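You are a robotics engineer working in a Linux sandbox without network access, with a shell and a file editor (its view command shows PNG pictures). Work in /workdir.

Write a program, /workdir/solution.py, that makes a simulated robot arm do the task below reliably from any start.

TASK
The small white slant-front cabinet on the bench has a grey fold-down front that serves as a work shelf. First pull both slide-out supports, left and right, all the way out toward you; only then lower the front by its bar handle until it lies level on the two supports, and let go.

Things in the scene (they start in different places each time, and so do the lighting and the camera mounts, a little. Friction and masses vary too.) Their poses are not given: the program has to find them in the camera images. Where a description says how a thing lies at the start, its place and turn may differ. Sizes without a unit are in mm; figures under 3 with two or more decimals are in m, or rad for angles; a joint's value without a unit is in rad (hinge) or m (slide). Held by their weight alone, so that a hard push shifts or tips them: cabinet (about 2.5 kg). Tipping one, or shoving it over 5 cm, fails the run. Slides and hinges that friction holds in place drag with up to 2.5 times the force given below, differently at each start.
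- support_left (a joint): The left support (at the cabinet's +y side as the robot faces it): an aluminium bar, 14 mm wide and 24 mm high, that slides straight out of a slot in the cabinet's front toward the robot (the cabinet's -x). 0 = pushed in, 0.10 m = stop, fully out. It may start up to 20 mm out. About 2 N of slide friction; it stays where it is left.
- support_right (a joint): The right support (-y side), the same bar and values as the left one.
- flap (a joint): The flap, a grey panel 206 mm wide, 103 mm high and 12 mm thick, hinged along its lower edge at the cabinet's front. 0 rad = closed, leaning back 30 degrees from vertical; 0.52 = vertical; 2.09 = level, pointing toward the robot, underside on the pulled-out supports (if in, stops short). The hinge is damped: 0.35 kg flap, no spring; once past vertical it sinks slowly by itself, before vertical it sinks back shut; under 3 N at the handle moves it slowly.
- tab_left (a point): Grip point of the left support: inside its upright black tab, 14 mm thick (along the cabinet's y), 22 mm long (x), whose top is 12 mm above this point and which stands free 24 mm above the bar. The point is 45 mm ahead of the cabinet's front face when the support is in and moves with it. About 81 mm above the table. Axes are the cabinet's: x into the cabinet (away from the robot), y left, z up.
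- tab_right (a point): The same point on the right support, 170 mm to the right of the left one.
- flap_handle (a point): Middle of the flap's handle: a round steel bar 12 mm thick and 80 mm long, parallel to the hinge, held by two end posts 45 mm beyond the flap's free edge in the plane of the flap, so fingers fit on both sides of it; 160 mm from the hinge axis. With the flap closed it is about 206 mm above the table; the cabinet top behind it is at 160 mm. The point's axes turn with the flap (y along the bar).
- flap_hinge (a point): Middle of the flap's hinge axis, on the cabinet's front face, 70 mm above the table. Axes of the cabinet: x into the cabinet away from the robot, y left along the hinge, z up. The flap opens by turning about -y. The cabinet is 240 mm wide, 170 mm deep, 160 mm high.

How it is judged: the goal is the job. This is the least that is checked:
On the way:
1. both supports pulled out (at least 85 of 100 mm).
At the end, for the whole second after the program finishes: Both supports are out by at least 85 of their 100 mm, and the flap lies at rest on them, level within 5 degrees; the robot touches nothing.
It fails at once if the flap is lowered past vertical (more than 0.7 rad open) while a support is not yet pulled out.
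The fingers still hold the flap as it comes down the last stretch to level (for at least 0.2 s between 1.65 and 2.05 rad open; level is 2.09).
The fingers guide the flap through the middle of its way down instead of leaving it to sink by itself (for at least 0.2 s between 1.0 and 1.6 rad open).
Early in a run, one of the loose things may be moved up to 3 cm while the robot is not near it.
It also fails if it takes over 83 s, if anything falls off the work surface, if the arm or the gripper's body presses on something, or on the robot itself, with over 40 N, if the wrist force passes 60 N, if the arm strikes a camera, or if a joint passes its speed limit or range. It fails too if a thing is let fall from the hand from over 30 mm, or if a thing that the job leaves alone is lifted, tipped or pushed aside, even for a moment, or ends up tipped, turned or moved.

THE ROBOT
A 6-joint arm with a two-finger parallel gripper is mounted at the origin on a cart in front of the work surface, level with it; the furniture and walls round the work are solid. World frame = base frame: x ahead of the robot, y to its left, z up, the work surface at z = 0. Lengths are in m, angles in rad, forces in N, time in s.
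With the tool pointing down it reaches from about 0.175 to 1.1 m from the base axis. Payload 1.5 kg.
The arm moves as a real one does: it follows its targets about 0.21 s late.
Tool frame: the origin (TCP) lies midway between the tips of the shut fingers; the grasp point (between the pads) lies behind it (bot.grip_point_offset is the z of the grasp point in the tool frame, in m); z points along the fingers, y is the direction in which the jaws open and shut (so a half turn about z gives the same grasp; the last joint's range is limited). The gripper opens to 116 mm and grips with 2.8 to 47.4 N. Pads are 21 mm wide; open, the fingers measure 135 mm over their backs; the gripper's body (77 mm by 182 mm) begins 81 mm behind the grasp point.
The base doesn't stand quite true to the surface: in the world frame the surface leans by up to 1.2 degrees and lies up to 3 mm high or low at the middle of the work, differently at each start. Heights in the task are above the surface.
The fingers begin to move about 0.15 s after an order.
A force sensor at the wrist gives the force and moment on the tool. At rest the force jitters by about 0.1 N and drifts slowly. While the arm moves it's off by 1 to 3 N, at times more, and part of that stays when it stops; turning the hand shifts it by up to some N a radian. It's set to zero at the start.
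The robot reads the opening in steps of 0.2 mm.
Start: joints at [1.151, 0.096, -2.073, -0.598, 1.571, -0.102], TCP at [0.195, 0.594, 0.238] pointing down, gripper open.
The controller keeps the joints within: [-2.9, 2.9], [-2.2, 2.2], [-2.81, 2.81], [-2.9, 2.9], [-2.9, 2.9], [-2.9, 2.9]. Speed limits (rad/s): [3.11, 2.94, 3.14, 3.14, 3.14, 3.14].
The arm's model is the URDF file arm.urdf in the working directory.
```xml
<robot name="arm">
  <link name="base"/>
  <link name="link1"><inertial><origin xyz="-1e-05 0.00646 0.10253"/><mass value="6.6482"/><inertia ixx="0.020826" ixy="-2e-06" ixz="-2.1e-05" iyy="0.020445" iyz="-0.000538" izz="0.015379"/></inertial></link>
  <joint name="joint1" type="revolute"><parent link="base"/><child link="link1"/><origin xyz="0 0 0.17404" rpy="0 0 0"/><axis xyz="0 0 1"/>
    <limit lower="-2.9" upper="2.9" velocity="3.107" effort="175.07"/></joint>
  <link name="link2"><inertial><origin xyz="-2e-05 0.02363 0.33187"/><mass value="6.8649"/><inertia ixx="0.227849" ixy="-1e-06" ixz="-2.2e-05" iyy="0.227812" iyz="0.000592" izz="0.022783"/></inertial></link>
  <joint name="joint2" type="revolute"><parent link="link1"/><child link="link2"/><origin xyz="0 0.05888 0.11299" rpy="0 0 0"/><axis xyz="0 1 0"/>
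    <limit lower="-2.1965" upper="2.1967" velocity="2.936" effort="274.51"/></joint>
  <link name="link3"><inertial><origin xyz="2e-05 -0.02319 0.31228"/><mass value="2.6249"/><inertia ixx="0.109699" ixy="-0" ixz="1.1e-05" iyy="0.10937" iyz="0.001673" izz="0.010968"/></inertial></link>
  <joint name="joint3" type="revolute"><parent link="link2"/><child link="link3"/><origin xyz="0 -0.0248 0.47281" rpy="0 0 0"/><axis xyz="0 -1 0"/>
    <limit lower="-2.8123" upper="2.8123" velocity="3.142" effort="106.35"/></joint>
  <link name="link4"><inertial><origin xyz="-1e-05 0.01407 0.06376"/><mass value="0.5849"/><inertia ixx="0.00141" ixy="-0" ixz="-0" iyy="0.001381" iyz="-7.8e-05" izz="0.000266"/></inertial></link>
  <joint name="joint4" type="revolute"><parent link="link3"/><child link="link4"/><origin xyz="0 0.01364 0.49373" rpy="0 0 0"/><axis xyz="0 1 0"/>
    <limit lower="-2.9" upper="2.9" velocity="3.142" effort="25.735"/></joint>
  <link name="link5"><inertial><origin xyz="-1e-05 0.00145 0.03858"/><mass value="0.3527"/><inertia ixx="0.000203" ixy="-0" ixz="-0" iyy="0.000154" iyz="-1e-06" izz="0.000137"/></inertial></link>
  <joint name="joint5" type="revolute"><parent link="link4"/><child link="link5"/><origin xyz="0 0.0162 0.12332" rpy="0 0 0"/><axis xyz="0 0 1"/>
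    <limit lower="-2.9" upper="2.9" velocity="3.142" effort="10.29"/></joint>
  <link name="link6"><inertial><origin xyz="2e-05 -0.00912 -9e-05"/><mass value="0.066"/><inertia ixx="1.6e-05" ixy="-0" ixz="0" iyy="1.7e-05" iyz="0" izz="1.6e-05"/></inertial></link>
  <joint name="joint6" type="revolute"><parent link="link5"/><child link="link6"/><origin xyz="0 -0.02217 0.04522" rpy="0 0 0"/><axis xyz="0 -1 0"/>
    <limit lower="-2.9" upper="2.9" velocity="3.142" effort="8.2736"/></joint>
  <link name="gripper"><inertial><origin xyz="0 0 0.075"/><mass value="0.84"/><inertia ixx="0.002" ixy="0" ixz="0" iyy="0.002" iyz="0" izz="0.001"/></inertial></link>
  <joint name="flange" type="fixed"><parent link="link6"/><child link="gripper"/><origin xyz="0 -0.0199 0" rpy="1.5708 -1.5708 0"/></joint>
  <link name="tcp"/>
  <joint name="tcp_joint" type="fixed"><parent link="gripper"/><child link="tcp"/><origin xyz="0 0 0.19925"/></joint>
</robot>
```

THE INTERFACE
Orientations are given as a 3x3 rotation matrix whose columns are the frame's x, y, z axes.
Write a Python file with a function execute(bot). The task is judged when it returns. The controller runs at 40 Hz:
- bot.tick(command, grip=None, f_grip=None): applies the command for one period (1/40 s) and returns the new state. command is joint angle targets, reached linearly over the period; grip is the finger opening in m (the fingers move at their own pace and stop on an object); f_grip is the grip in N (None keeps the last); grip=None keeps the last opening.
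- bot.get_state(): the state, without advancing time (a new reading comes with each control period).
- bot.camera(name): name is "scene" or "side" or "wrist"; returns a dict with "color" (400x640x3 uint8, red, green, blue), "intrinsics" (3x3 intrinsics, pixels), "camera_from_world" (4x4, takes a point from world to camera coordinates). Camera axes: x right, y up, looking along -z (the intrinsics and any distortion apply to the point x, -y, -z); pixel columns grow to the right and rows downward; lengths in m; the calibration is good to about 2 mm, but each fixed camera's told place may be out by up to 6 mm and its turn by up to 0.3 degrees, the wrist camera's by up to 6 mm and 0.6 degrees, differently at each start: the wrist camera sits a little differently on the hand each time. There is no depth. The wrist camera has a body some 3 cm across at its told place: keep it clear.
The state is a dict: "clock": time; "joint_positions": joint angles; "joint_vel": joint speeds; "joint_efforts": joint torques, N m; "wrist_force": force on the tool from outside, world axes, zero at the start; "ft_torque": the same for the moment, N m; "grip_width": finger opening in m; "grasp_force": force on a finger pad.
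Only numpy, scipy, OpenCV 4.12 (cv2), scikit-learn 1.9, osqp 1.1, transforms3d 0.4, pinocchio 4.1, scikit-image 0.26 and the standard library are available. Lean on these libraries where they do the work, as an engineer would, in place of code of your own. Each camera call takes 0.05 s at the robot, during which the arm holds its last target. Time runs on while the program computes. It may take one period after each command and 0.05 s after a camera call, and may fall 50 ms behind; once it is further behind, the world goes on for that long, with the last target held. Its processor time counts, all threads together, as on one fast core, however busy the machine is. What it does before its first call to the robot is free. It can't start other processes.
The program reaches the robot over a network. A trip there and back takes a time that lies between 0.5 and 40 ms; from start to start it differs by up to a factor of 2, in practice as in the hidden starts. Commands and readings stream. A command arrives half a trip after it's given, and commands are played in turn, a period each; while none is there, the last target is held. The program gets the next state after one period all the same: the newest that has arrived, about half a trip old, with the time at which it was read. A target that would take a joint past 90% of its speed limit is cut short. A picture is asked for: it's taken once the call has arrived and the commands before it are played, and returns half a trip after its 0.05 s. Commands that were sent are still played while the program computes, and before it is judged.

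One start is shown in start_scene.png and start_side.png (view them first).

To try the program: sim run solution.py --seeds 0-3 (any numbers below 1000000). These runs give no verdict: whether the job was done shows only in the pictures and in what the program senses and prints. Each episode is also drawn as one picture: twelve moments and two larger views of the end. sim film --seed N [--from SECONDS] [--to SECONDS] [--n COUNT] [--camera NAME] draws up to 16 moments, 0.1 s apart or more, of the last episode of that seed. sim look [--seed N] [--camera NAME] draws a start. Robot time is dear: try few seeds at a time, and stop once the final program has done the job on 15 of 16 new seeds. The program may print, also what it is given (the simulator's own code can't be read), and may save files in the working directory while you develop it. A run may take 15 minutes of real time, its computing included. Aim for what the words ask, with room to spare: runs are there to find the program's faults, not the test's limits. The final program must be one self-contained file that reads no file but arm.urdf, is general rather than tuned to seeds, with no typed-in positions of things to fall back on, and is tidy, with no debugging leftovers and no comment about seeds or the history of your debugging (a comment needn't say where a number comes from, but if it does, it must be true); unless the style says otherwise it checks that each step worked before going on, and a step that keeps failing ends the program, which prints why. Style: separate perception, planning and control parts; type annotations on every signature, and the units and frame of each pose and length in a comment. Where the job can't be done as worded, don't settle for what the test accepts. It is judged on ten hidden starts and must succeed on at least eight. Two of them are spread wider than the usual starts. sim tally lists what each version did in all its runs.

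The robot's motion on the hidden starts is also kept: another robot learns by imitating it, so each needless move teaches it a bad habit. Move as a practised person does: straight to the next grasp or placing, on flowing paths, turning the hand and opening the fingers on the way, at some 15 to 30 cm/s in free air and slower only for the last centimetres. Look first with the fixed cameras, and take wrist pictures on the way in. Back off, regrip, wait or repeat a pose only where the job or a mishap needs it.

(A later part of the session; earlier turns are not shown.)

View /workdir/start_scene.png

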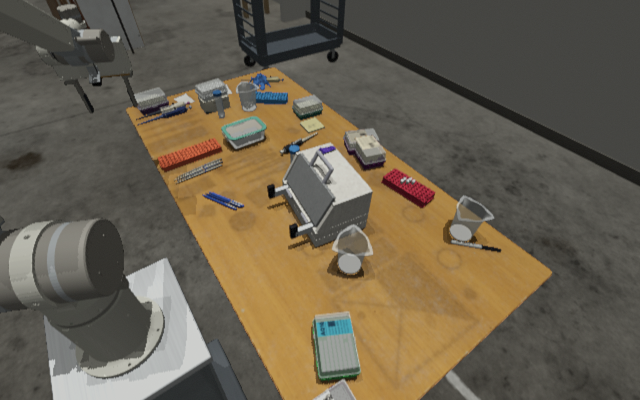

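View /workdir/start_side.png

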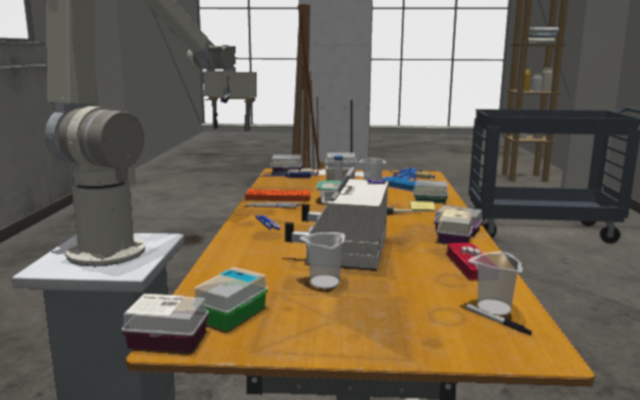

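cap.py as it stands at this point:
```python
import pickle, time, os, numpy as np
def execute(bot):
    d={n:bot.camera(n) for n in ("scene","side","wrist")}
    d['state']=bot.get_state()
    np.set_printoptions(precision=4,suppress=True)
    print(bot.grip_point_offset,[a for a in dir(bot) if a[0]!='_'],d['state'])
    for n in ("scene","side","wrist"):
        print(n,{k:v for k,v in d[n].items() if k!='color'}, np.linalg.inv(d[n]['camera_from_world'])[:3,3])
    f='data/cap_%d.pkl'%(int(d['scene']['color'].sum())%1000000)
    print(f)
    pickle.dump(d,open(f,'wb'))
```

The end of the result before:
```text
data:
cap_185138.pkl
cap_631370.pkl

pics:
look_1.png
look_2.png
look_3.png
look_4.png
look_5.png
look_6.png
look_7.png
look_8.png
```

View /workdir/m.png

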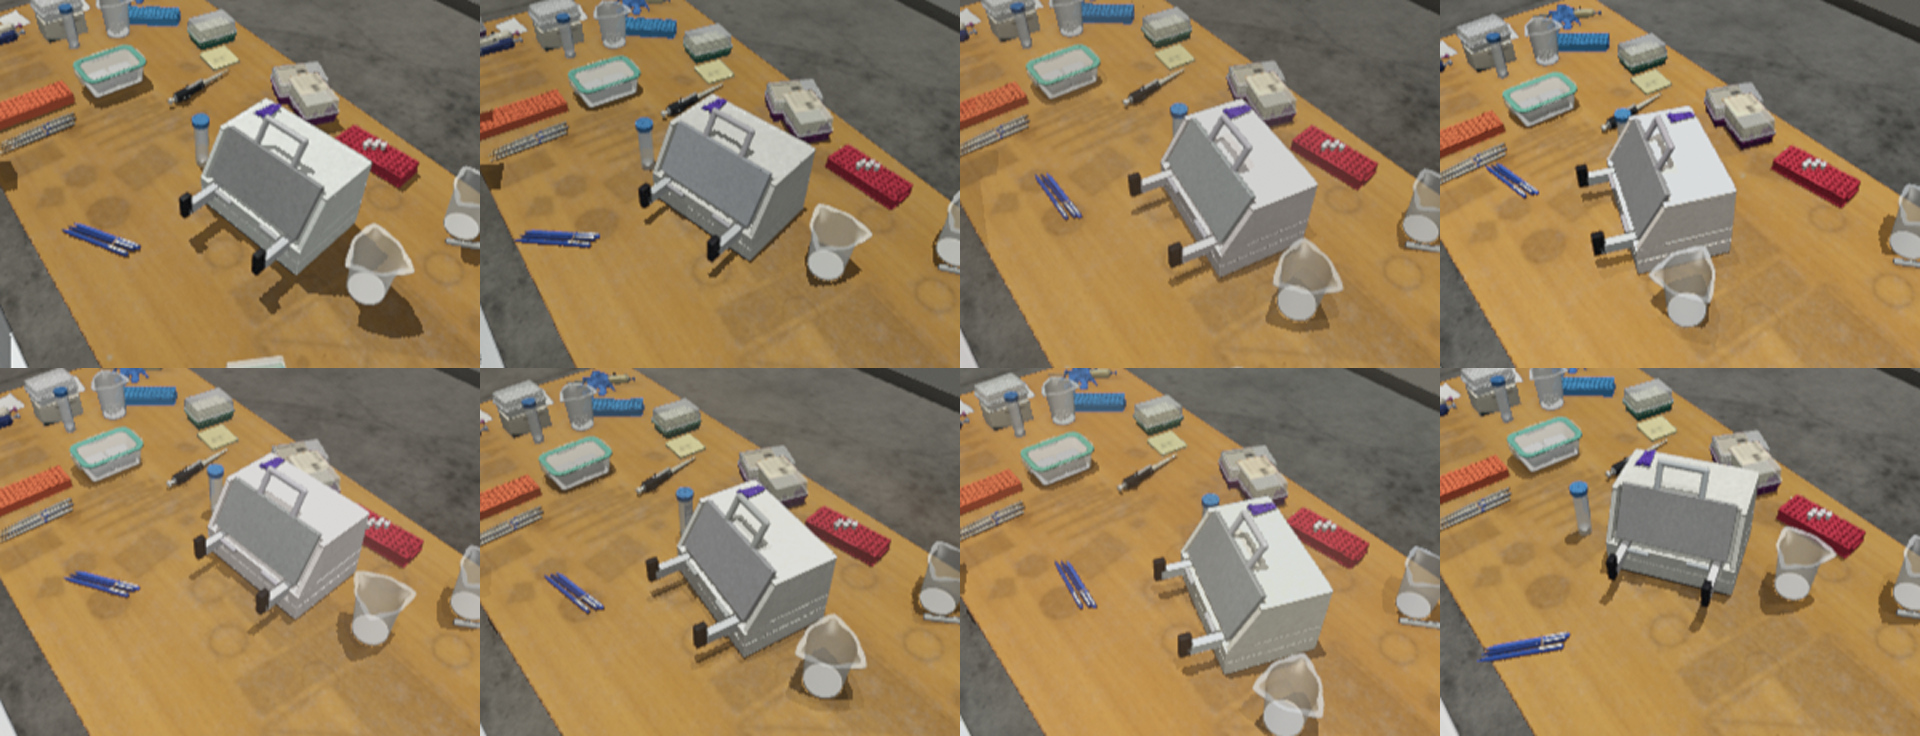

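```bash
cd /workdir; mv data/cap_185138.pkl data/s0.pkl; mv data/cap_631370.pkl data/s1.pkl
cat > cap.py <<'E'
import pickle
def execute(bot):
    d={n:bot.camera(n) for n in ("scene","side","wrist")}
    d['state']=bot.get_state()
    pickle.dump(d,open('data/last.pkl','wb'))
E
for s in 2 3 4 5 6 7 8 9 10 11; do sim run cap.py --seeds $s >/dev/null; mv data/last.pkl data/s$s.pkl; done; ls data
python -c "
import cv2,numpy as np,pickle
def g(s,n,y,x): return cv2.resize(pickle.load(open(f'data/s{s}.pkl','rb'))[n]['color'][y:y+140,x:x+160,::-1],None,fx=5,fy=5,interpolation=cv2.INTER_CUBIC)
cv2.imwrite('m.png',np.vstack([np.hstack([g(s,'scene',130,255),g(s,'side',150,270)]) for s in (4,9)]))"
```

View /workdir/m.png

```text
s0.pkl
s1.pkl
s10.pkl
s11.pkl
s2.pkl
s3.pkl
s4.pkl
s5.pkl
s6.pkl
s7.pkl
s8.pkl
s9.pkl
```

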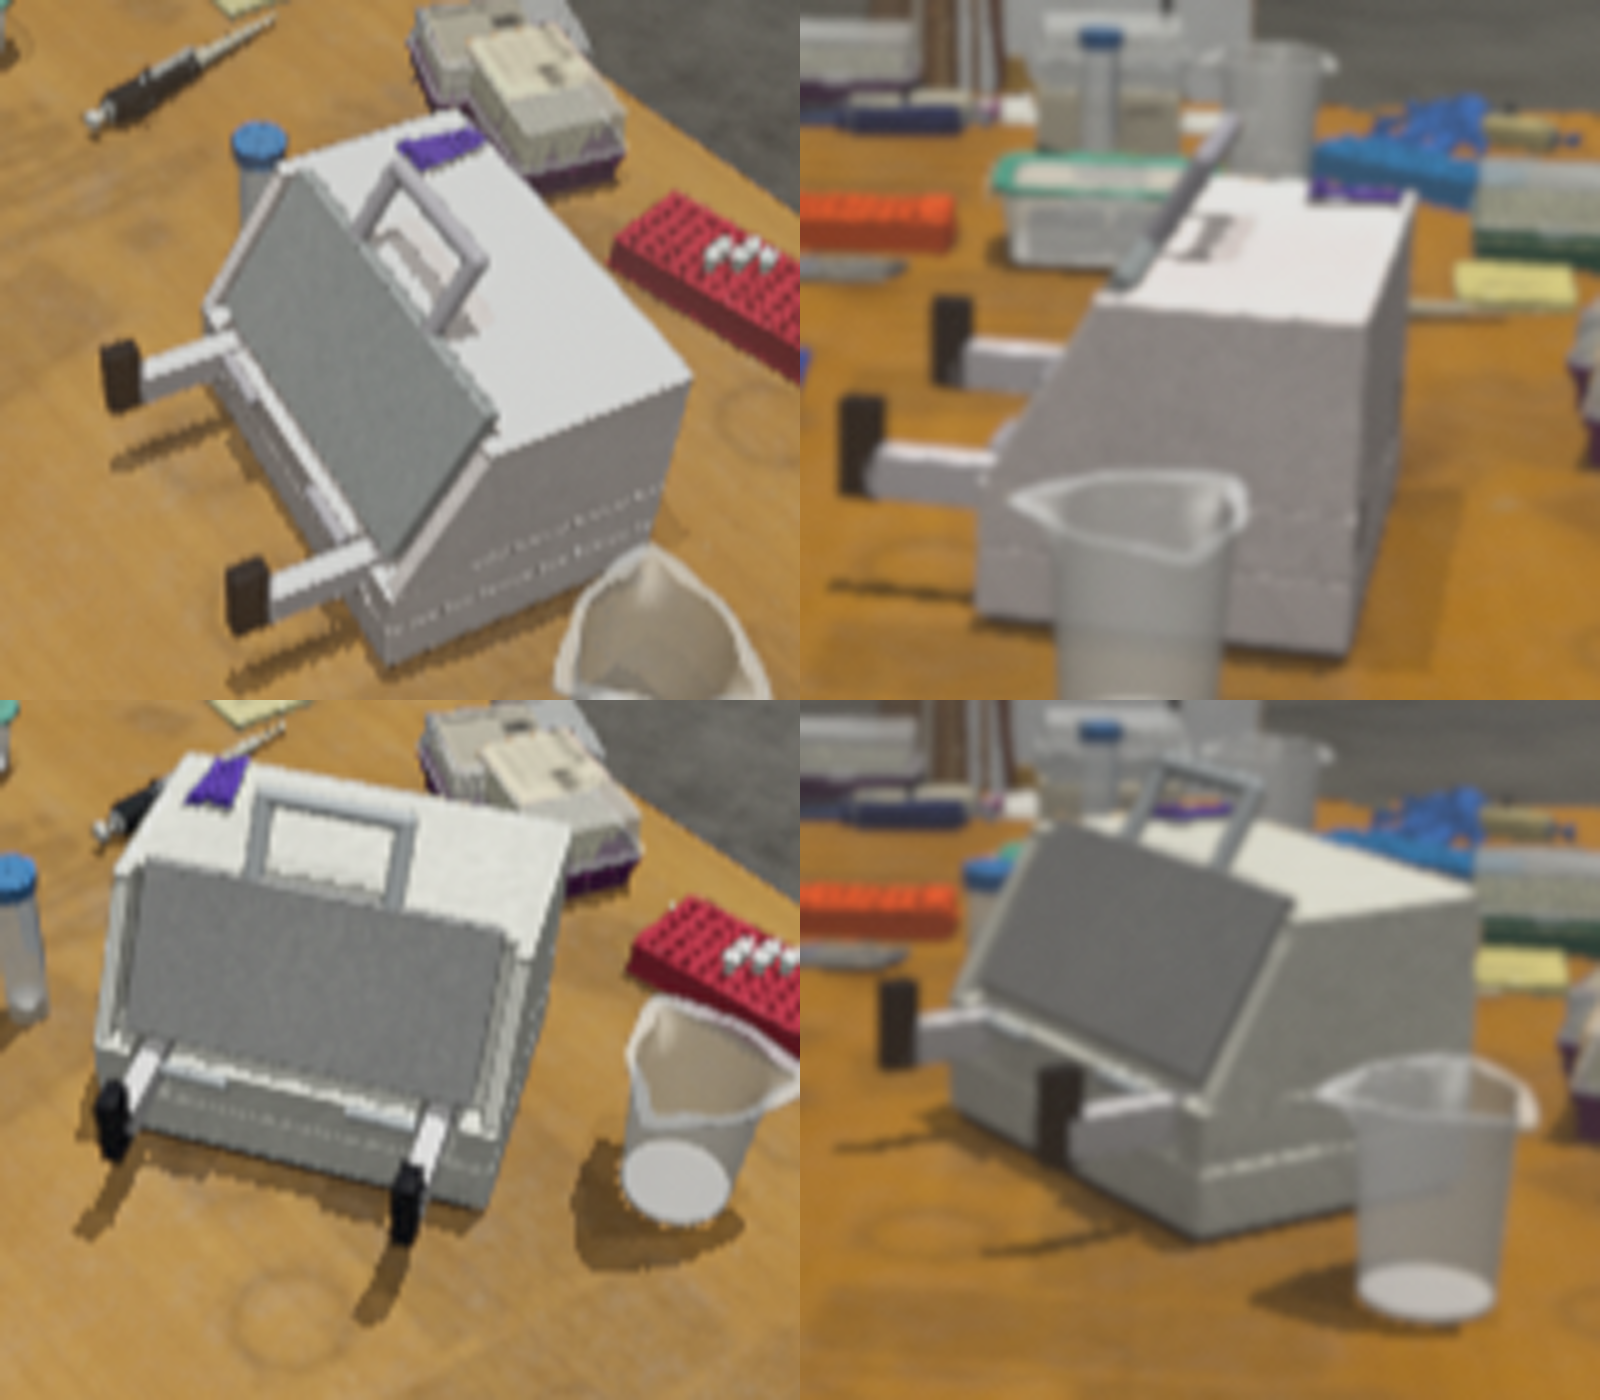

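```bash
cd /workdir; python -c "
import cv2,numpy as np,pickle,pinocchio as pin
np.set_printoptions(precision=4,suppress=True)
m=pin.buildModelFromUrdf('arm.urdf');D=m.createData();f=m.getFrameId('tcp')
L=[pickle.load(open(f'data/s{s}.pkl','rb')) for s in range(6)]
for d in L[:3]:
  pin.framesForwardKinematics(m,D,d['state']['joint_positions']);T=D.oMf[f].homogeneous
  print(np.linalg.inv(d['wrist']['camera_from_world']@T))
print(T)
I=[d['wrist']['color'][:,:,::-1] for d in L]
cv2.imwrite('m.png',np.vstack([np.hstack(I[:3]),np.hstack(I[3:])]))"
```

View /workdir/m.png

```text
[[ 0.0005  0.9617  0.2741  0.0806]
 [ 1.     -0.0007  0.0007  0.0052]
 [ 0.0008  0.2741 -0.9617 -0.1795]
 [ 0.      0.      0.      1.    ]]
[[ 0.0005  0.9617  0.2741  0.0806]
 [ 1.     -0.0007  0.0007  0.0052]
 [ 0.0008  0.2741 -0.9617 -0.1795]
 [ 0.      0.      0.      1.    ]]
[[ 0.0005  0.9617  0.2741  0.0806]
 [ 1.     -0.0007  0.0007  0.0052]
 [ 0.0008  0.2741 -0.9617 -0.1795]
 [ 0.      0.      0.      1.    ]]
[[ 0.3125  0.9499 -0.0007  0.1951]
 [ 0.9499 -0.3125 -0.0014  0.5933]
 [-0.0016 -0.0002 -1.      0.2377]
 [ 0.      0.      0.      1.    ]]
```

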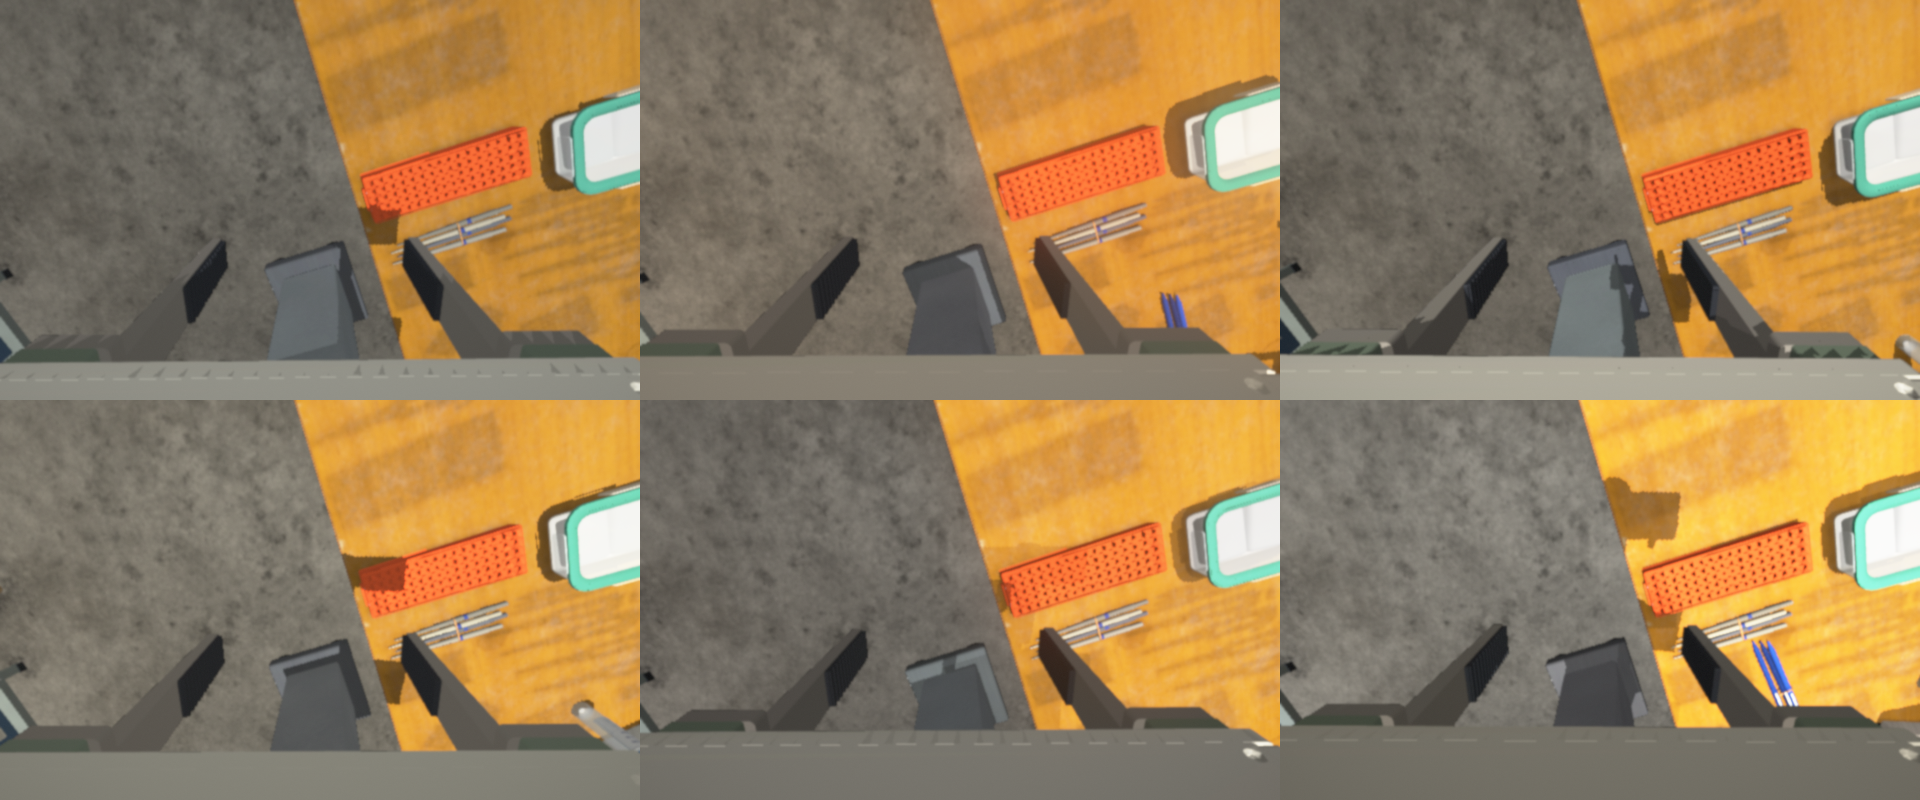

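```bash
cd /workdir; cat > t1.py <<'E'
import cv2,numpy as np,pickle,pinocchio as pin
m=pin.buildModelFromUrdf('arm.urdf');D=m.createData();f=m.getFrameId('tcp')
out=[]
for s in (0,2,5):
  d=pickle.load(open(f'data/s{s}.pkl','rb'))
  pin.framesForwardKinematics(m,D,d['state']['joint_positions']);T=d['wrist']['camera_from_world']@D.oMf[f].homogeneous
  K=d['wrist']['intrinsics']
  im=cv2.resize(d['wrist']['color'][225:370,150:480,::-1],None,fx=4,fy=4,interpolation=cv2.INTER_CUBIC)
  im=(255*(im/255.)**.6).astype(np.uint8)
  for y in(-.058,.058):
   for x in (-.0105,.0105):
    for z in (0,-.02,-.04):
      p=(T@[x,y,z,1])[:3]*[1,-1,-1];u=(K@p/p[2])[:2]
      cv2.circle(im,tuple(((u-[150,225]+.5)*4).astype(int).tolist()),2,(0,255,0),-1)
  out.append(im)
cv2.imwrite('m.png',np.vstack(out))
E
python t1.py
```

View /workdir/m.png

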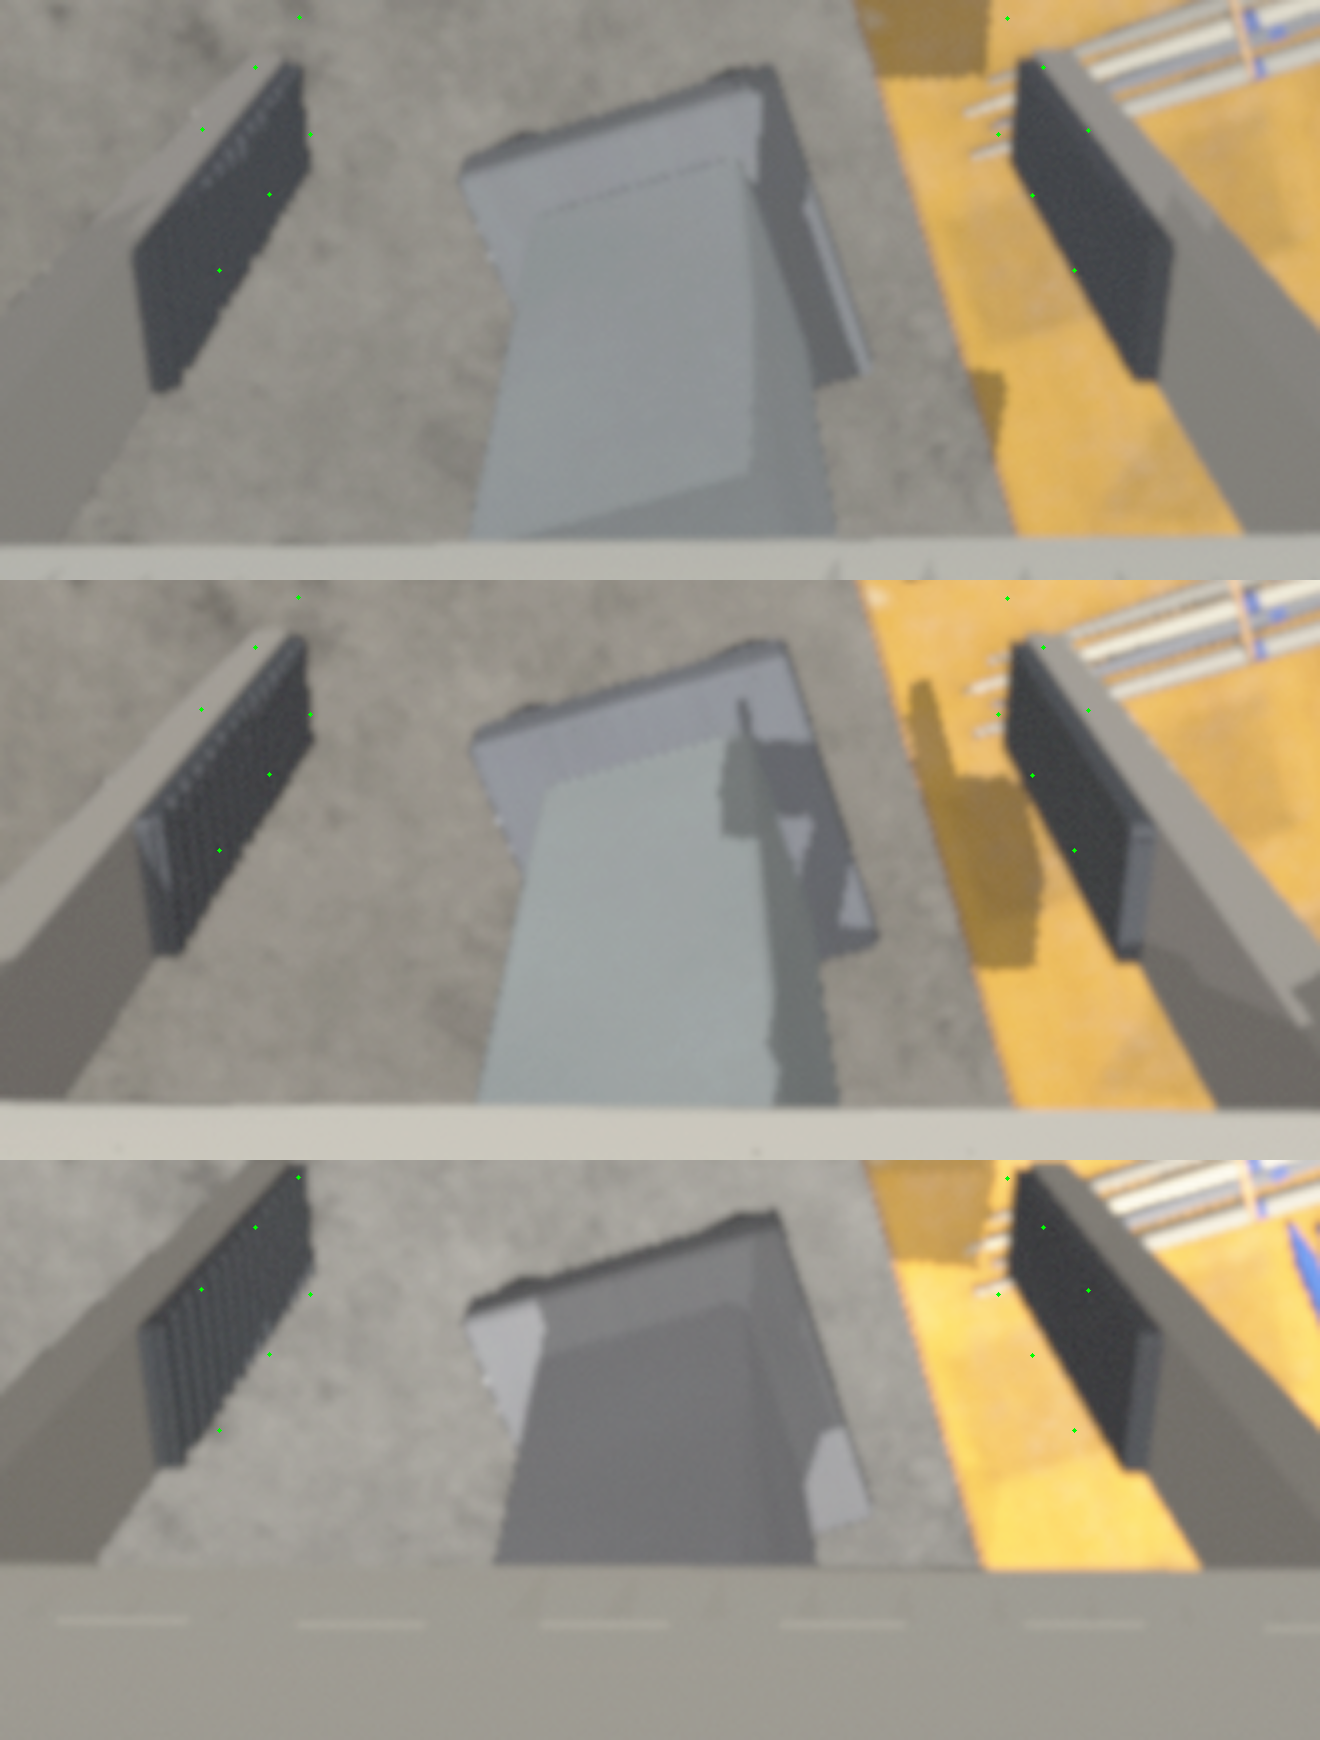

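```bash
cd /workdir; cat > p_head.py <<'E'
"""Pull out the cabinet's two supports, then lower its flap onto them.

Lengths are in m, angles in rad, forces in N and times in s, unless a comment says pixels.
Frames:
  world    the robot's base: x ahead, y left, z up.
  cabinet  origin on the bench below the middle of the hinge: x into the cabinet, y left, z up.
  flap     origin at the middle of the hinge; has the cabinet's axes when the flap is level.
  tool     origin between the finger tips: z along the fingers, y along the jaws' travel.
  optical  a camera's frame with x right, y down and z ahead.
A "hand pose" is (x, y, z, heading): the tool's origin in the world with the fingers pointing down,
and the angle of the tool's x axis about the world's z.
"""
from __future__ import annotations

import itertools
from dataclasses import dataclass, field
from typing import Any, Callable, Generator, Sequence

import cv2
import numpy as np
import pinocchio as pin
from scipy.spatial import ConvexHull

Array = np.ndarray

# ------------------------------------------------------------------------------------------------
# Dimensions (m, rad; cabinet frame unless noted)
# ------------------------------------------------------------------------------------------------
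LEFT, RIGHT = 0, 1
SIDE_NAMES = ("left", "right")
SUPPORT_Y = (0.085, -0.085)
SUPPORT_TRAVEL = 0.100
TAB_X, TAB_Z = -0.045, 0.081  # grip point of a support that is pushed in
TAB_THICKNESS = 0.014
HINGE = np.array([0.0, 0.0, 0.070])
FLAP_LEVEL = np.radians(120.0)
HANDLE = np.array([-0.160, 0.0, 0.006])  # middle of the bar, flap frame
HANDLE_THICKNESS = 0.012


class StepFailed(Exception):
    """A step of the job could not be done; the message says why."""


def transform(shift: Sequence[float], turn: Sequence[float] = (0.0, 0.0, 0.0)) -> Array:
    """4x4 rigid transform from a translation (m) and a rotation vector (rad)."""
    matrix = np.eye(4)
    matrix[:3, :3] = pin.exp3(np.array(turn, dtype=float))
    matrix[:3, 3] = shift
    return matrix


def apply(matrix: Array, points: Array) -> Array:
    """Points (..., 3) carried by a 4x4 transform."""
    return points @ matrix[:3, :3].T + matrix[:3, 3]


E
cat > p_perc.py <<'E'
# ------------------------------------------------------------------------------------------------
# Perception: the edges of a solid model are fitted to the pictures
# ------------------------------------------------------------------------------------------------
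# Layout of the estimated vector: the cabinet's origin (m, world), its lean about the world's x and y
# and its yaw (rad), how far each support is out (m), the flap's angle (rad), and the error of each
# camera's told pose (translation in m, then rotation vector in rad, optical frame).
X, Y, Z, LEAN_X, LEAN_Y, YAW, OUT_LEFT, OUT_RIGHT, ANGLE = range(9)
CAMERA_ERROR = {"scene": slice(9, 15), "side": slice(15, 21), "wrist": slice(21, 27)}
PRIOR_SIGMA = np.array([0.03, 0.03, 0.003, 0.012, 0.012, 0.2, 0.015, 0.015, 0.002]
                       + 2 * ([0.003] * 3 + [0.003] * 3) + [0.004] * 3 + [0.006] * 3)
START_OUT = 0.010  # m, middle of the range in which a support starts

# Rigid parts of the model.
BODY, LEFT_SUPPORT, RIGHT_SUPPORT, FLAP, PALM, FINGER_A, FINGER_B = range(7)


@dataclass(frozen=True)
class Cabinet:
    """Where the cabinet's parts are, according to an estimated vector."""
    vector: Array

    @property
    def yaw(self) -> float:
        """Turn of the cabinet about the world's z (rad)."""
        return float(self.vector[YAW])

    def out(self, side: int) -> float:
        """How far a support is pulled out (m)."""
        return float(self.vector[OUT_LEFT + side])

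    def frame(self) -> Array:
        """World from cabinet (4x4, m)."""
        v = self.vector
        return transform(v[:3], (v[LEAN_X], v[LEAN_Y], 0.0)) @ transform((0, 0, 0), (0, 0, v[YAW]))

    def flap_frame(self, angle: float) -> Array:
        """World from flap (4x4, m) with the flap open by an angle (rad)."""
        return self.frame() @ transform(HINGE, (0.0, FLAP_LEVEL - angle, 0.0))

    def tab(self, side: int, out: float) -> Array:
        """Grip point (m, world) of a support that is out by the given length (m)."""
        return apply(self.frame(), np.array([TAB_X - out, SUPPORT_Y[side], TAB_Z]))

    def handle(self, angle: float) -> Array:
        """Middle of the handle (m, world) with the flap open by an angle (rad)."""
        return apply(self.flap_frame(angle), HANDLE)


class Solid:
    """A convex piece of the model, with points sampled along its edges (m, frame of its part).

    Its look is "plain" (all edges show), "round" (only the contour shows), "black" (only the
    contour shows, darker inside) or "mask" (it only hides what is behind it).
    """

    def __init__(self, part: int, corners: Array, look: str = "plain", spacing: float = 0.008) -> None:
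        self.part, self.look = part, look
        hull = ConvexHull(corners)
        self.planes = np.unique(hull.equations.round(7), axis=0)
        rows = []
        for face, k in itertools.product(range(len(hull.simplices)), range(3)):
            other = hull.neighbors[face, k]
            normal_a, normal_b = hull.equations[[face, other], :3]
            if other < face or normal_a @ normal_b > 0.999:
                continue
            start, end = corners[np.delete(hull.simplices[face], k)]
            length = np.linalg.norm(end - start)
            for share in np.linspace(0.0, 1.0, int(length / spacing) + 2)[1:-1]:
                rows.append([start + share * (end - start), (end - start) / length, normal_a, normal_b])
        self.points, self.tangents, self.normals_a, self.normals_b = np.array(rows).transpose(1, 0, 2)

    def facing(self, eye: Array) -> Array:
        """Which edge points show from an eye point (m, frame of the part)."""
        rays = eye - self.points
        front_a = (rays * self.normals_a).sum(1) > 0
        front_b = (rays * self.normals_b).sum(1) > 0
        return front_a | front_b if self.look == "plain" else front_a ^ front_b

    def hides(self, eye: Array, points: Array) -> Array:
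        """Which points lie behind the solid as seen from an eye point (m, frame of the part)."""
        skin = 0.0004  # m, keeps points on the surface in sight
        height = points @ self.planes[:, :3].T + self.planes[:, 3] + skin
        slope = (eye - points) @ self.planes[:, :3].T + 1e-12
        crossing = -height / slope
        return np.where(slope < 0, crossing, 0.0).max(1) < np.where(slope > 0, crossing, 1.0).min(1)


def box(x: Sequence[float], y: Sequence[float], z: Sequence[float]) -> Array:
    """Corners of a box from its extents (m)."""
    return np.array(list(itertools.product(x, y, z)))


def build_model() -> list[Solid]:
    """The cabinet (m; cabinet and flap frames) and the shut gripper (m, tool frame)."""
    profile = [(0.0, 0.0), (0.170, 0.0), (0.170, 0.160), (0.052, 0.160), (0.0, 0.070)]
    ring = HANDLE_THICKNESS / 2 * np.exp(1j * np.linspace(0.0, 2 * np.pi, 12, endpoint=False))
    solids = [
        Solid(BODY, np.array([(x, y, z) for x, z in profile for y in (-0.120, 0.120)])),
        Solid(FLAP, box((-0.115, -0.012), (-0.103, 0.103), (0.0, 0.012))),
        Solid(FLAP, HANDLE + np.array([(c.real, y, c.imag) for c in ring for y in (-0.04, 0.04)]), "round"),
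        Solid(PALM, box((-0.042, 0.042), (-0.100, 0.100), (-0.160, -0.088)), "mask"),
    ]
    for part, y in zip((LEFT_SUPPORT, RIGHT_SUPPORT), SUPPORT_Y):
        width = (y - TAB_THICKNESS / 2, y + TAB_THICKNESS / 2)
        solids.append(Solid(part, box((-0.056, -0.034), width, (0.045, 0.093)), "black", 0.004))
        solids.append(Solid(part, box((-0.034, 0.110), width, (0.045, 0.069))))
    for part, sign in ((FINGER_A, 1.0), (FINGER_B, -1.0)):
        solids.append(Solid(part, box((-0.0105, 0.0105), (0.0, sign * 0.003), (-0.045, 0.0)), "black", 0.0025))
        finger = np.vstack([box((-0.010, 0.010), (sign * 0.0035, sign * 0.012), (0.001,)),
                            box((-0.010, 0.010), (sign * 0.0035, sign * 0.030), (-0.090,))])
        solids.append(Solid(part, finger, "mask"))
    return solids


MODEL = build_model()
CABINET_PARTS = (BODY, LEFT_SUPPORT, RIGHT_SUPPORT, FLAP)
FINGER_PARTS = (FINGER_A, FINGER_B)


@dataclass
class Outline:
    """The model's edge points that a camera should see."""
    parts: Array  # part of each point
    points: Array  # m, frame of the part
    seen: Array  # m, optical frame
    pixels: Array  # column, row
    normals: Array  # unit vectors in the picture, across the edge and out of the solid
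    black: Array  # whether the point is on a black solid


@dataclass
class View:
    """One picture with all that is needed to project the model into it."""
    name: str
    image: Array  # square roots of the RGB values, 0 to 1
    intrinsics: Array  # pixels
    optical_from_world: Array  # 4x4, m, as told
    world_from_tool: Array  # 4x4, m
    opening: float  # m, between the pads

    def corrected(self, vector: Array) -> Array:
        """Optical from world (4x4, m) with the camera's estimated error taken out."""
        error = vector[CAMERA_ERROR[self.name]]
        return transform(error[:3], error[3:]) @ self.optical_from_world

    def part_frames(self, vector: Array) -> Array:
        """Optical from part (4x4, m) for each part."""
        cabinet = Cabinet(vector)
        body = cabinet.frame()
        supports = [body @ transform((-cabinet.out(side), 0.0, 0.0)) for side in (LEFT, RIGHT)]
        hand = [self.world_from_tool @ transform((0.0, share * self.opening, 0.0)) for share in (0.0, 0.5, -0.5)]
        return self.corrected(vector) @ np.array([body, *supports, cabinet.flap_frame(vector[ANGLE]), *hand])

    def project(self, points: Array) -> Array:
        """Pixels (column, row) of points (m, optical frame)."""
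        return points[..., :2] / points[..., 2:] * self.intrinsics.diagonal()[:2] + self.intrinsics[:2, 2]

    def reproject(self, vector: Array, outline: Outline) -> Array:
        """Pixels of an outline's points for another estimated vector."""
        frames = self.part_frames(vector)[outline.parts]
        return self.project(np.einsum("nij,nj->ni", frames[:, :3, :3], outline.points) + frames[:, :3, 3])

    def outline(self, vector: Array, parts: Sequence[int]) -> Outline:
        """Edge points of the given parts that are in the picture and not hidden."""
        frames = self.part_frames(vector)
        inverses = np.linalg.inv(frames)
        pieces = []
        for solid in MODEL:
            if solid.part in parts and solid.look != "mask":
                frame, shows = frames[solid.part], solid.facing(inverses[solid.part][:3, 3])
                points = solid.points[shows]
                pieces.append((np.full(len(points), solid.part), np.full(len(points), solid.look == "black"),
                               points, apply(frame, points), solid.tangents[shows] @ frame[:3, :3].T,
                               (solid.normals_a + solid.normals_b)[shows] @ frame[:3, :3].T))
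        part, black, points, seen, tangents, outward = map(np.concatenate, zip(*pieces))
        pixels = self.project(seen)
        keep = (seen[:, 2] > 0.03) & ((pixels > 4) & (pixels < np.array(self.image.shape[1::-1]) - 5)).all(1)
        for solid in MODEL:
            inverse = inverses[solid.part]
            keep[keep] = ~solid.hides(inverse[:3, 3], apply(inverse, seen[keep]))
        across = np.cross(seen, tangents)
        normals = across[:, :2] * np.where((across * outward).sum(1) < 0, -1.0, 1.0)[:, None]
        normals /= np.linalg.norm(normals, axis=1, keepdims=True) + 1e-12
        return Outline(part[keep], points[keep], seen[keep], pixels[keep], normals[keep], black[keep])


def find_edges(view: View, outline: Outline, reach: float) -> tuple[Array, Array]:
    """Offset (pixels, along the normal) and weight (0 to 1) of the edge found near each point."""
    step, faint, clear = 0.5, 0.008, 0.035  # pixels; contrast per pixel; contrast per pixel
    offsets = np.arange(-reach - 2 * step, reach + 2.5 * step, step)
    line = (outline.pixels[:, None] + offsets[:, None] * outline.normals[:, None]).astype(np.float32)
    along = (outline.normals[:, None, ::-1] * (1, -1)).astype(np.float32)
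    profile = sum(cv2.remap(view.image, line + k * along, None, cv2.INTER_LINEAR) for k in (-1, 0, 1)) / 3
    slope = (profile[:, 2:] - profile[:, :-2]) / (2 * step)
    contrast = np.where(outline.black[:, None], slope.mean(2).clip(0), np.sqrt((slope ** 2).mean(2)))
    before, middle, after = contrast[:, :-2], contrast[:, 1:-1], contrast[:, 2:]
    offsets = offsets[2:-2]
    merit = ((middle >= before) & (middle > after) & (middle > faint)) * np.sqrt(middle) * np.exp(-(offsets / reach) ** 2)
    best = np.arange(len(merit)), merit.argmax(1)
    bend = np.minimum(before[best] - 2 * middle[best] + after[best], -1e-9)
    fraction = (0.5 * (before[best] - after[best]) / bend).clip(-0.5, 0.5)
    return offsets[best[1]] + step * fraction, (merit[best] > 0) * np.minimum(middle[best] / clear, 1.0)


def agreement(view: View, vector: Array, parts: Sequence[int], black_only: bool = False) -> float:
    """Share of the parts' edge points that lie on an edge in the picture; 0 if too few show."""
    outline = view.outline(vector, parts)
    counted = outline.black | (not black_only)
    if counted.sum() < 8:
        return 0.0
    offset, weight = find_edges(view, outline, 3.0)
    return float(((np.abs(offset) < 1.3) & (weight > 0.4))[counted].mean())


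def fit(views: Sequence[View], parts: Sequence[int], prior: Array, covariance: Array,
        reaches: Sequence[float]) -> Generator[None, None, tuple[Array, Array]]:
    """Robust Gauss-Newton fit to the edges, one round per reach (pixels): vector and covariance."""
    edge_sigma = 1.5  # pixels, generous because neighbouring points err together
    vector, prior_information = prior.copy(), np.linalg.inv(covariance)
    information = prior_information
    for reach in reaches:
        information, pull = prior_information.copy(), prior_information @ (prior - vector)
        for view in views:
            outline = view.outline(vector, parts)
            if not len(outline.points):
                continue
            offset, weight = find_edges(view, outline, reach)
            weight = weight / (1 + (offset / (0.3 * reach)) ** 2) / edge_sigma ** 2
            jacobian = np.zeros((len(offset), len(vector)))
            for k in np.r_[:ANGLE + 1, CAMERA_ERROR[view.name]]:
                nudged = vector.copy()
                nudged[k] += 1e-6
                jacobian[:, k] = ((view.reproject(nudged, outline) - outline.pixels) * outline.normals).sum(1) / 1e-6
            information += jacobian.T @ (weight[:, None] * jacobian)
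            pull += jacobian.T @ (weight * offset)
            yield
        vector += np.linalg.solve(information, pull)
    return vector, np.linalg.inv(information)


def edge_maps(view: View, tolerance: float) -> Array:
    """For eight edge directions, how near (0 to 1) each pixel is to such an edge; tolerance in pixels."""
    image = cv2.GaussianBlur(cv2.convertScaleAbs(view.image, alpha=255), (3, 3), 0)
    dx, dy = cv2.Sobel(image, cv2.CV_16S, 1, 0), cv2.Sobel(image, cv2.CV_16S, 0, 1)
    rows, columns = np.nonzero(cv2.Canny(dx, dy, 25, 50, L2gradient=True))
    doubled = np.angle(((dx[rows, columns] + 1j * dy[rows, columns]) ** 2).sum(1))
    maps = np.empty((8, *image.shape[:2]), np.float32)
    for k in range(8):
        alike = np.cos(doubled - k * np.pi / 4) > 0.7
        blank = np.ones(image.shape[:2], np.uint8)
        blank[rows[alike], columns[alike]] = 0
        maps[k] = 1 - np.minimum(cv2.distanceTransform(blank, cv2.DIST_L2, 3) / tolerance, 1)
    return maps


def search(view: View, maps: Array, guess: Array) -> Generator[None, None, tuple[float, Array]]:
    """Grid search for the cabinet's place and yaw round a guess: best score and its vector."""
    steps = np.linspace(-0.040, 0.040, 21)  # m, world
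    shifts = box(steps, steps, (0.0,))
    seen_shifts = shifts @ view.corrected(guess)[:3, :3].T
    best_score, best = 0.0, guess
    for count, turn in enumerate(np.linspace(-0.2, 0.2, 9), 1):
        vector = guess.copy()
        vector[YAW] += turn
        outline = view.outline(vector, CABINET_PARTS)
        if len(outline.points):
            normals = outline.normals[::2]
            bins = np.rint(np.arctan2(normals[:, 1], normals[:, 0]) * 8 / np.pi).astype(int) % 8
            pixels = np.rint(view.project(outline.seen[::2] + seen_shifts[:, None])).astype(int)
            scores = maps[bins, pixels[..., 1].clip(0, maps.shape[1] - 1),
                          pixels[..., 0].clip(0, maps.shape[2] - 1)].mean(1)
            if scores.max() > best_score:
                vector[:3] += shifts[scores.argmax()]
                best_score, best = float(scores.max()), vector
        if count % 3 == 0:
            yield
    return best_score, best


def guesses_from_tabs(view: View) -> list[Array]:
    """Estimated vectors for the pairs of dark spots that could be the two tabs, darkest first."""
    value = cv2.GaussianBlur(view.image.max(2), (0, 0), 1.5)
    darkness = value / cv2.morphologyEx(value, cv2.MORPH_CLOSE, np.ones((21, 21), np.uint8)).clip(1e-3)
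    rows, columns = np.nonzero((value == cv2.erode(value, np.ones((11, 11), np.uint8))) & (darkness < 0.8))
    world_from_optical = np.linalg.inv(view.optical_from_world)
    eye = world_from_optical[:3, 3]
    rays = np.c_[columns, rows, np.ones(len(rows))] @ (world_from_optical[:3, :3] @ np.linalg.inv(view.intrinsics)).T
    spots = eye + rays * (HINGE[2] - eye[2]) / rays[:, 2:]  # m, world, at the height of a tab's middle
    reachable = np.nonzero((spots[:, 0] > 0.175) & (np.hypot(spots[:, 0], spots[:, 1]) < 1.1))[0]
    ranked = []
    for left, right in itertools.permutations(reachable, 2):
        across, middle = spots[left] - spots[right], (spots[left] + spots[right])[:2] / 2
        gap = np.linalg.norm(across)
        inward = np.array([across[1], -across[0]]) / gap
        if abs(gap - 2 * SUPPORT_Y[LEFT]) < 0.025 and inward @ middle > 0:
            vector = np.zeros(len(PRIOR_SIGMA))
            vector[[X, Y]] = middle + (START_OUT - TAB_X) * inward
            vector[YAW] = np.arctan2(inward[1], inward[0])
            vector[[OUT_LEFT, OUT_RIGHT]] = START_OUT
            ranked.append((value[rows[[left, right]], columns[[left, right]]].max(), vector))
    return [vector for _, vector in sorted(ranked, key=lambda pair: pair[0])]


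E
cat > tools.py <<'E'
import pickle,time,cv2,numpy as np,pinocchio as pin
from P import *
np.set_printoptions(precision=1,suppress=True,linewidth=200)
m=pin.buildModelFromUrdf('arm.urdf');D=m.createData();f=m.getFrameId('tcp')
def fk(q):
    pin.framesForwardKinematics(m,D,q);return D.oMf[f].homogeneous.copy()
def load(s):
    d=pickle.load(open(f'data/s{s}.pkl','rb'))
    return [View(n,np.sqrt(d[n]['color'].astype(np.float32)/255),d[n]['intrinsics'],np.diag([1,-1,-1,1.])@d[n]['camera_from_world'],fk(d['state']['joint_positions']),d['state']['grip_width']) for n in('scene','side','wrist')]
def run(g):
    try:
        while True: next(g)
    except StopIteration as e: return e.value
def draw(v,x,parts,k=4,size=(160,140)):
    o=v.outline(x,parts); c=((o.pixels.min(0)+o.pixels.max(0))/2-np.array(size)/2).astype(int).clip(0,np.array([640,400])-size)
    im=cv2.resize((v.image[c[1]:c[1]+size[1],c[0]:c[0]+size[0],::-1]**2*255).astype(np.uint8),None,fx=k,fy=k,interpolation=cv2.INTER_CUBIC)
    off,w=find_edges(v,o,3.)
    for p,a,b in zip(o.pixels,off,w):
        cv2.circle(im,tuple(np.rint((p-c+.5)*k-.5).astype(int).tolist()),1,(0,255,0) if abs(a)<1.3 and b>.4 else (0,0,255),-1)
    return im
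def grid(I,n,f='m.png'):
    I=I+[0*I[0]]*(-len(I)%n)
    cv2.imwrite(f,np.vstack([np.hstack(I[i:i+n]) for i in range(0,len(I),n)]))
E
cat > t2.py <<'E'
from tools import *
I=[]
for s in range(12):
    V=load(s);t=time.process_time()
    G=guesses_from_tabs(V[0]);t0=time.process_time();M=edge_maps(V[0],4.);t1=time.process_time()
    R=[run(search(V[0],M,g)) for g in G[:5]];t2=time.process_time()
    x=max(R,key=lambda r:r[0])[1]
    x,C=run(fit(V[:2],CABINET_PARTS,x,np.diag(PRIOR_SIGMA**2),(6,5,4,3,2,2)));t3=time.process_time()
    print(s,len(G),[round(r[0],2) for r in R],x[:9]*1e3,[round(agreement(v,x,CABINET_PARTS),2) for v in V[:2]],np.diff([t,t0,t1,t2,t3])*1e3)
    if s in(4,9): I+=[draw(v,x,CABINET_PARTS,5) for v in V[:2]]
grid(I,2)
E
cat p_head.py p_perc.py > P.py; OMP_NUM_THREADS=1 python t2.py
```

View /workdir/m.png

```text
0 36 [0.7, 0.27, 0.45, 0.3, 0.29] [ 510.4 -132.6    0.2   22.6   -1.5 -247.6   17.1   10.3    0.5] [0.87, 0.65] [ 19.9  39.8 226.4  52.5]
1 20 [0.69, 0.26, 0.25, 0.39, 0.12] [ 635.    27.4   -3.     7.8    6.1 -187.7    4.9    8.6    0.1] [0.82, 0.83] [ 17.8  37.5 247.3  53.7]
2 25 [0.71, 0.21, 0.25, 0.55, 0.65] [558.1 -33.   -1.6  21.1 -13.3 147.5  20.4  14.9   0.2] [0.8, 0.74] [ 21.4  26.2 168.8  48.8]
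3 27 [0.72, 0.28, 0.28, 0.21, 0.2] [537.2  41.6  -1.4   0.8 -19.3 268.1   5.9  13.1   0.2] [0.87, 0.7] [ 20.5  23.6 238.2  50.1]
4 25 [0.68, 0.17, 0.18, 0.69, 0.72] [  341.3  -489.4    -0.5     4.8    -4.8 -2408.7     7.2    11.1    -0.1] [0.0, 0.17] [ 19.6  25.9 175.2  25.4]
Traceback (most recent call last):
  File "/workdir/t2.py", line 10, in <module>
    if s in(4,9): I+=[draw(v,x,CABINET_PARTS,5) for v in V[:2]]
                      ~~~~^^^^^^^^^^^^^^^^^^^^^
  File "/workdir/tools.py", line 15, in draw
    o=v.outline(x,parts); c=((o.pixels.min(0)+o.pixels.max(0))/2-np.array(size)/2).astype(int).clip(0,np.array([640,400])-size)
                              ~~~~~~~~~~~~^^^
ValueError: zero-size array to reduction operation minimum which has no identity
```

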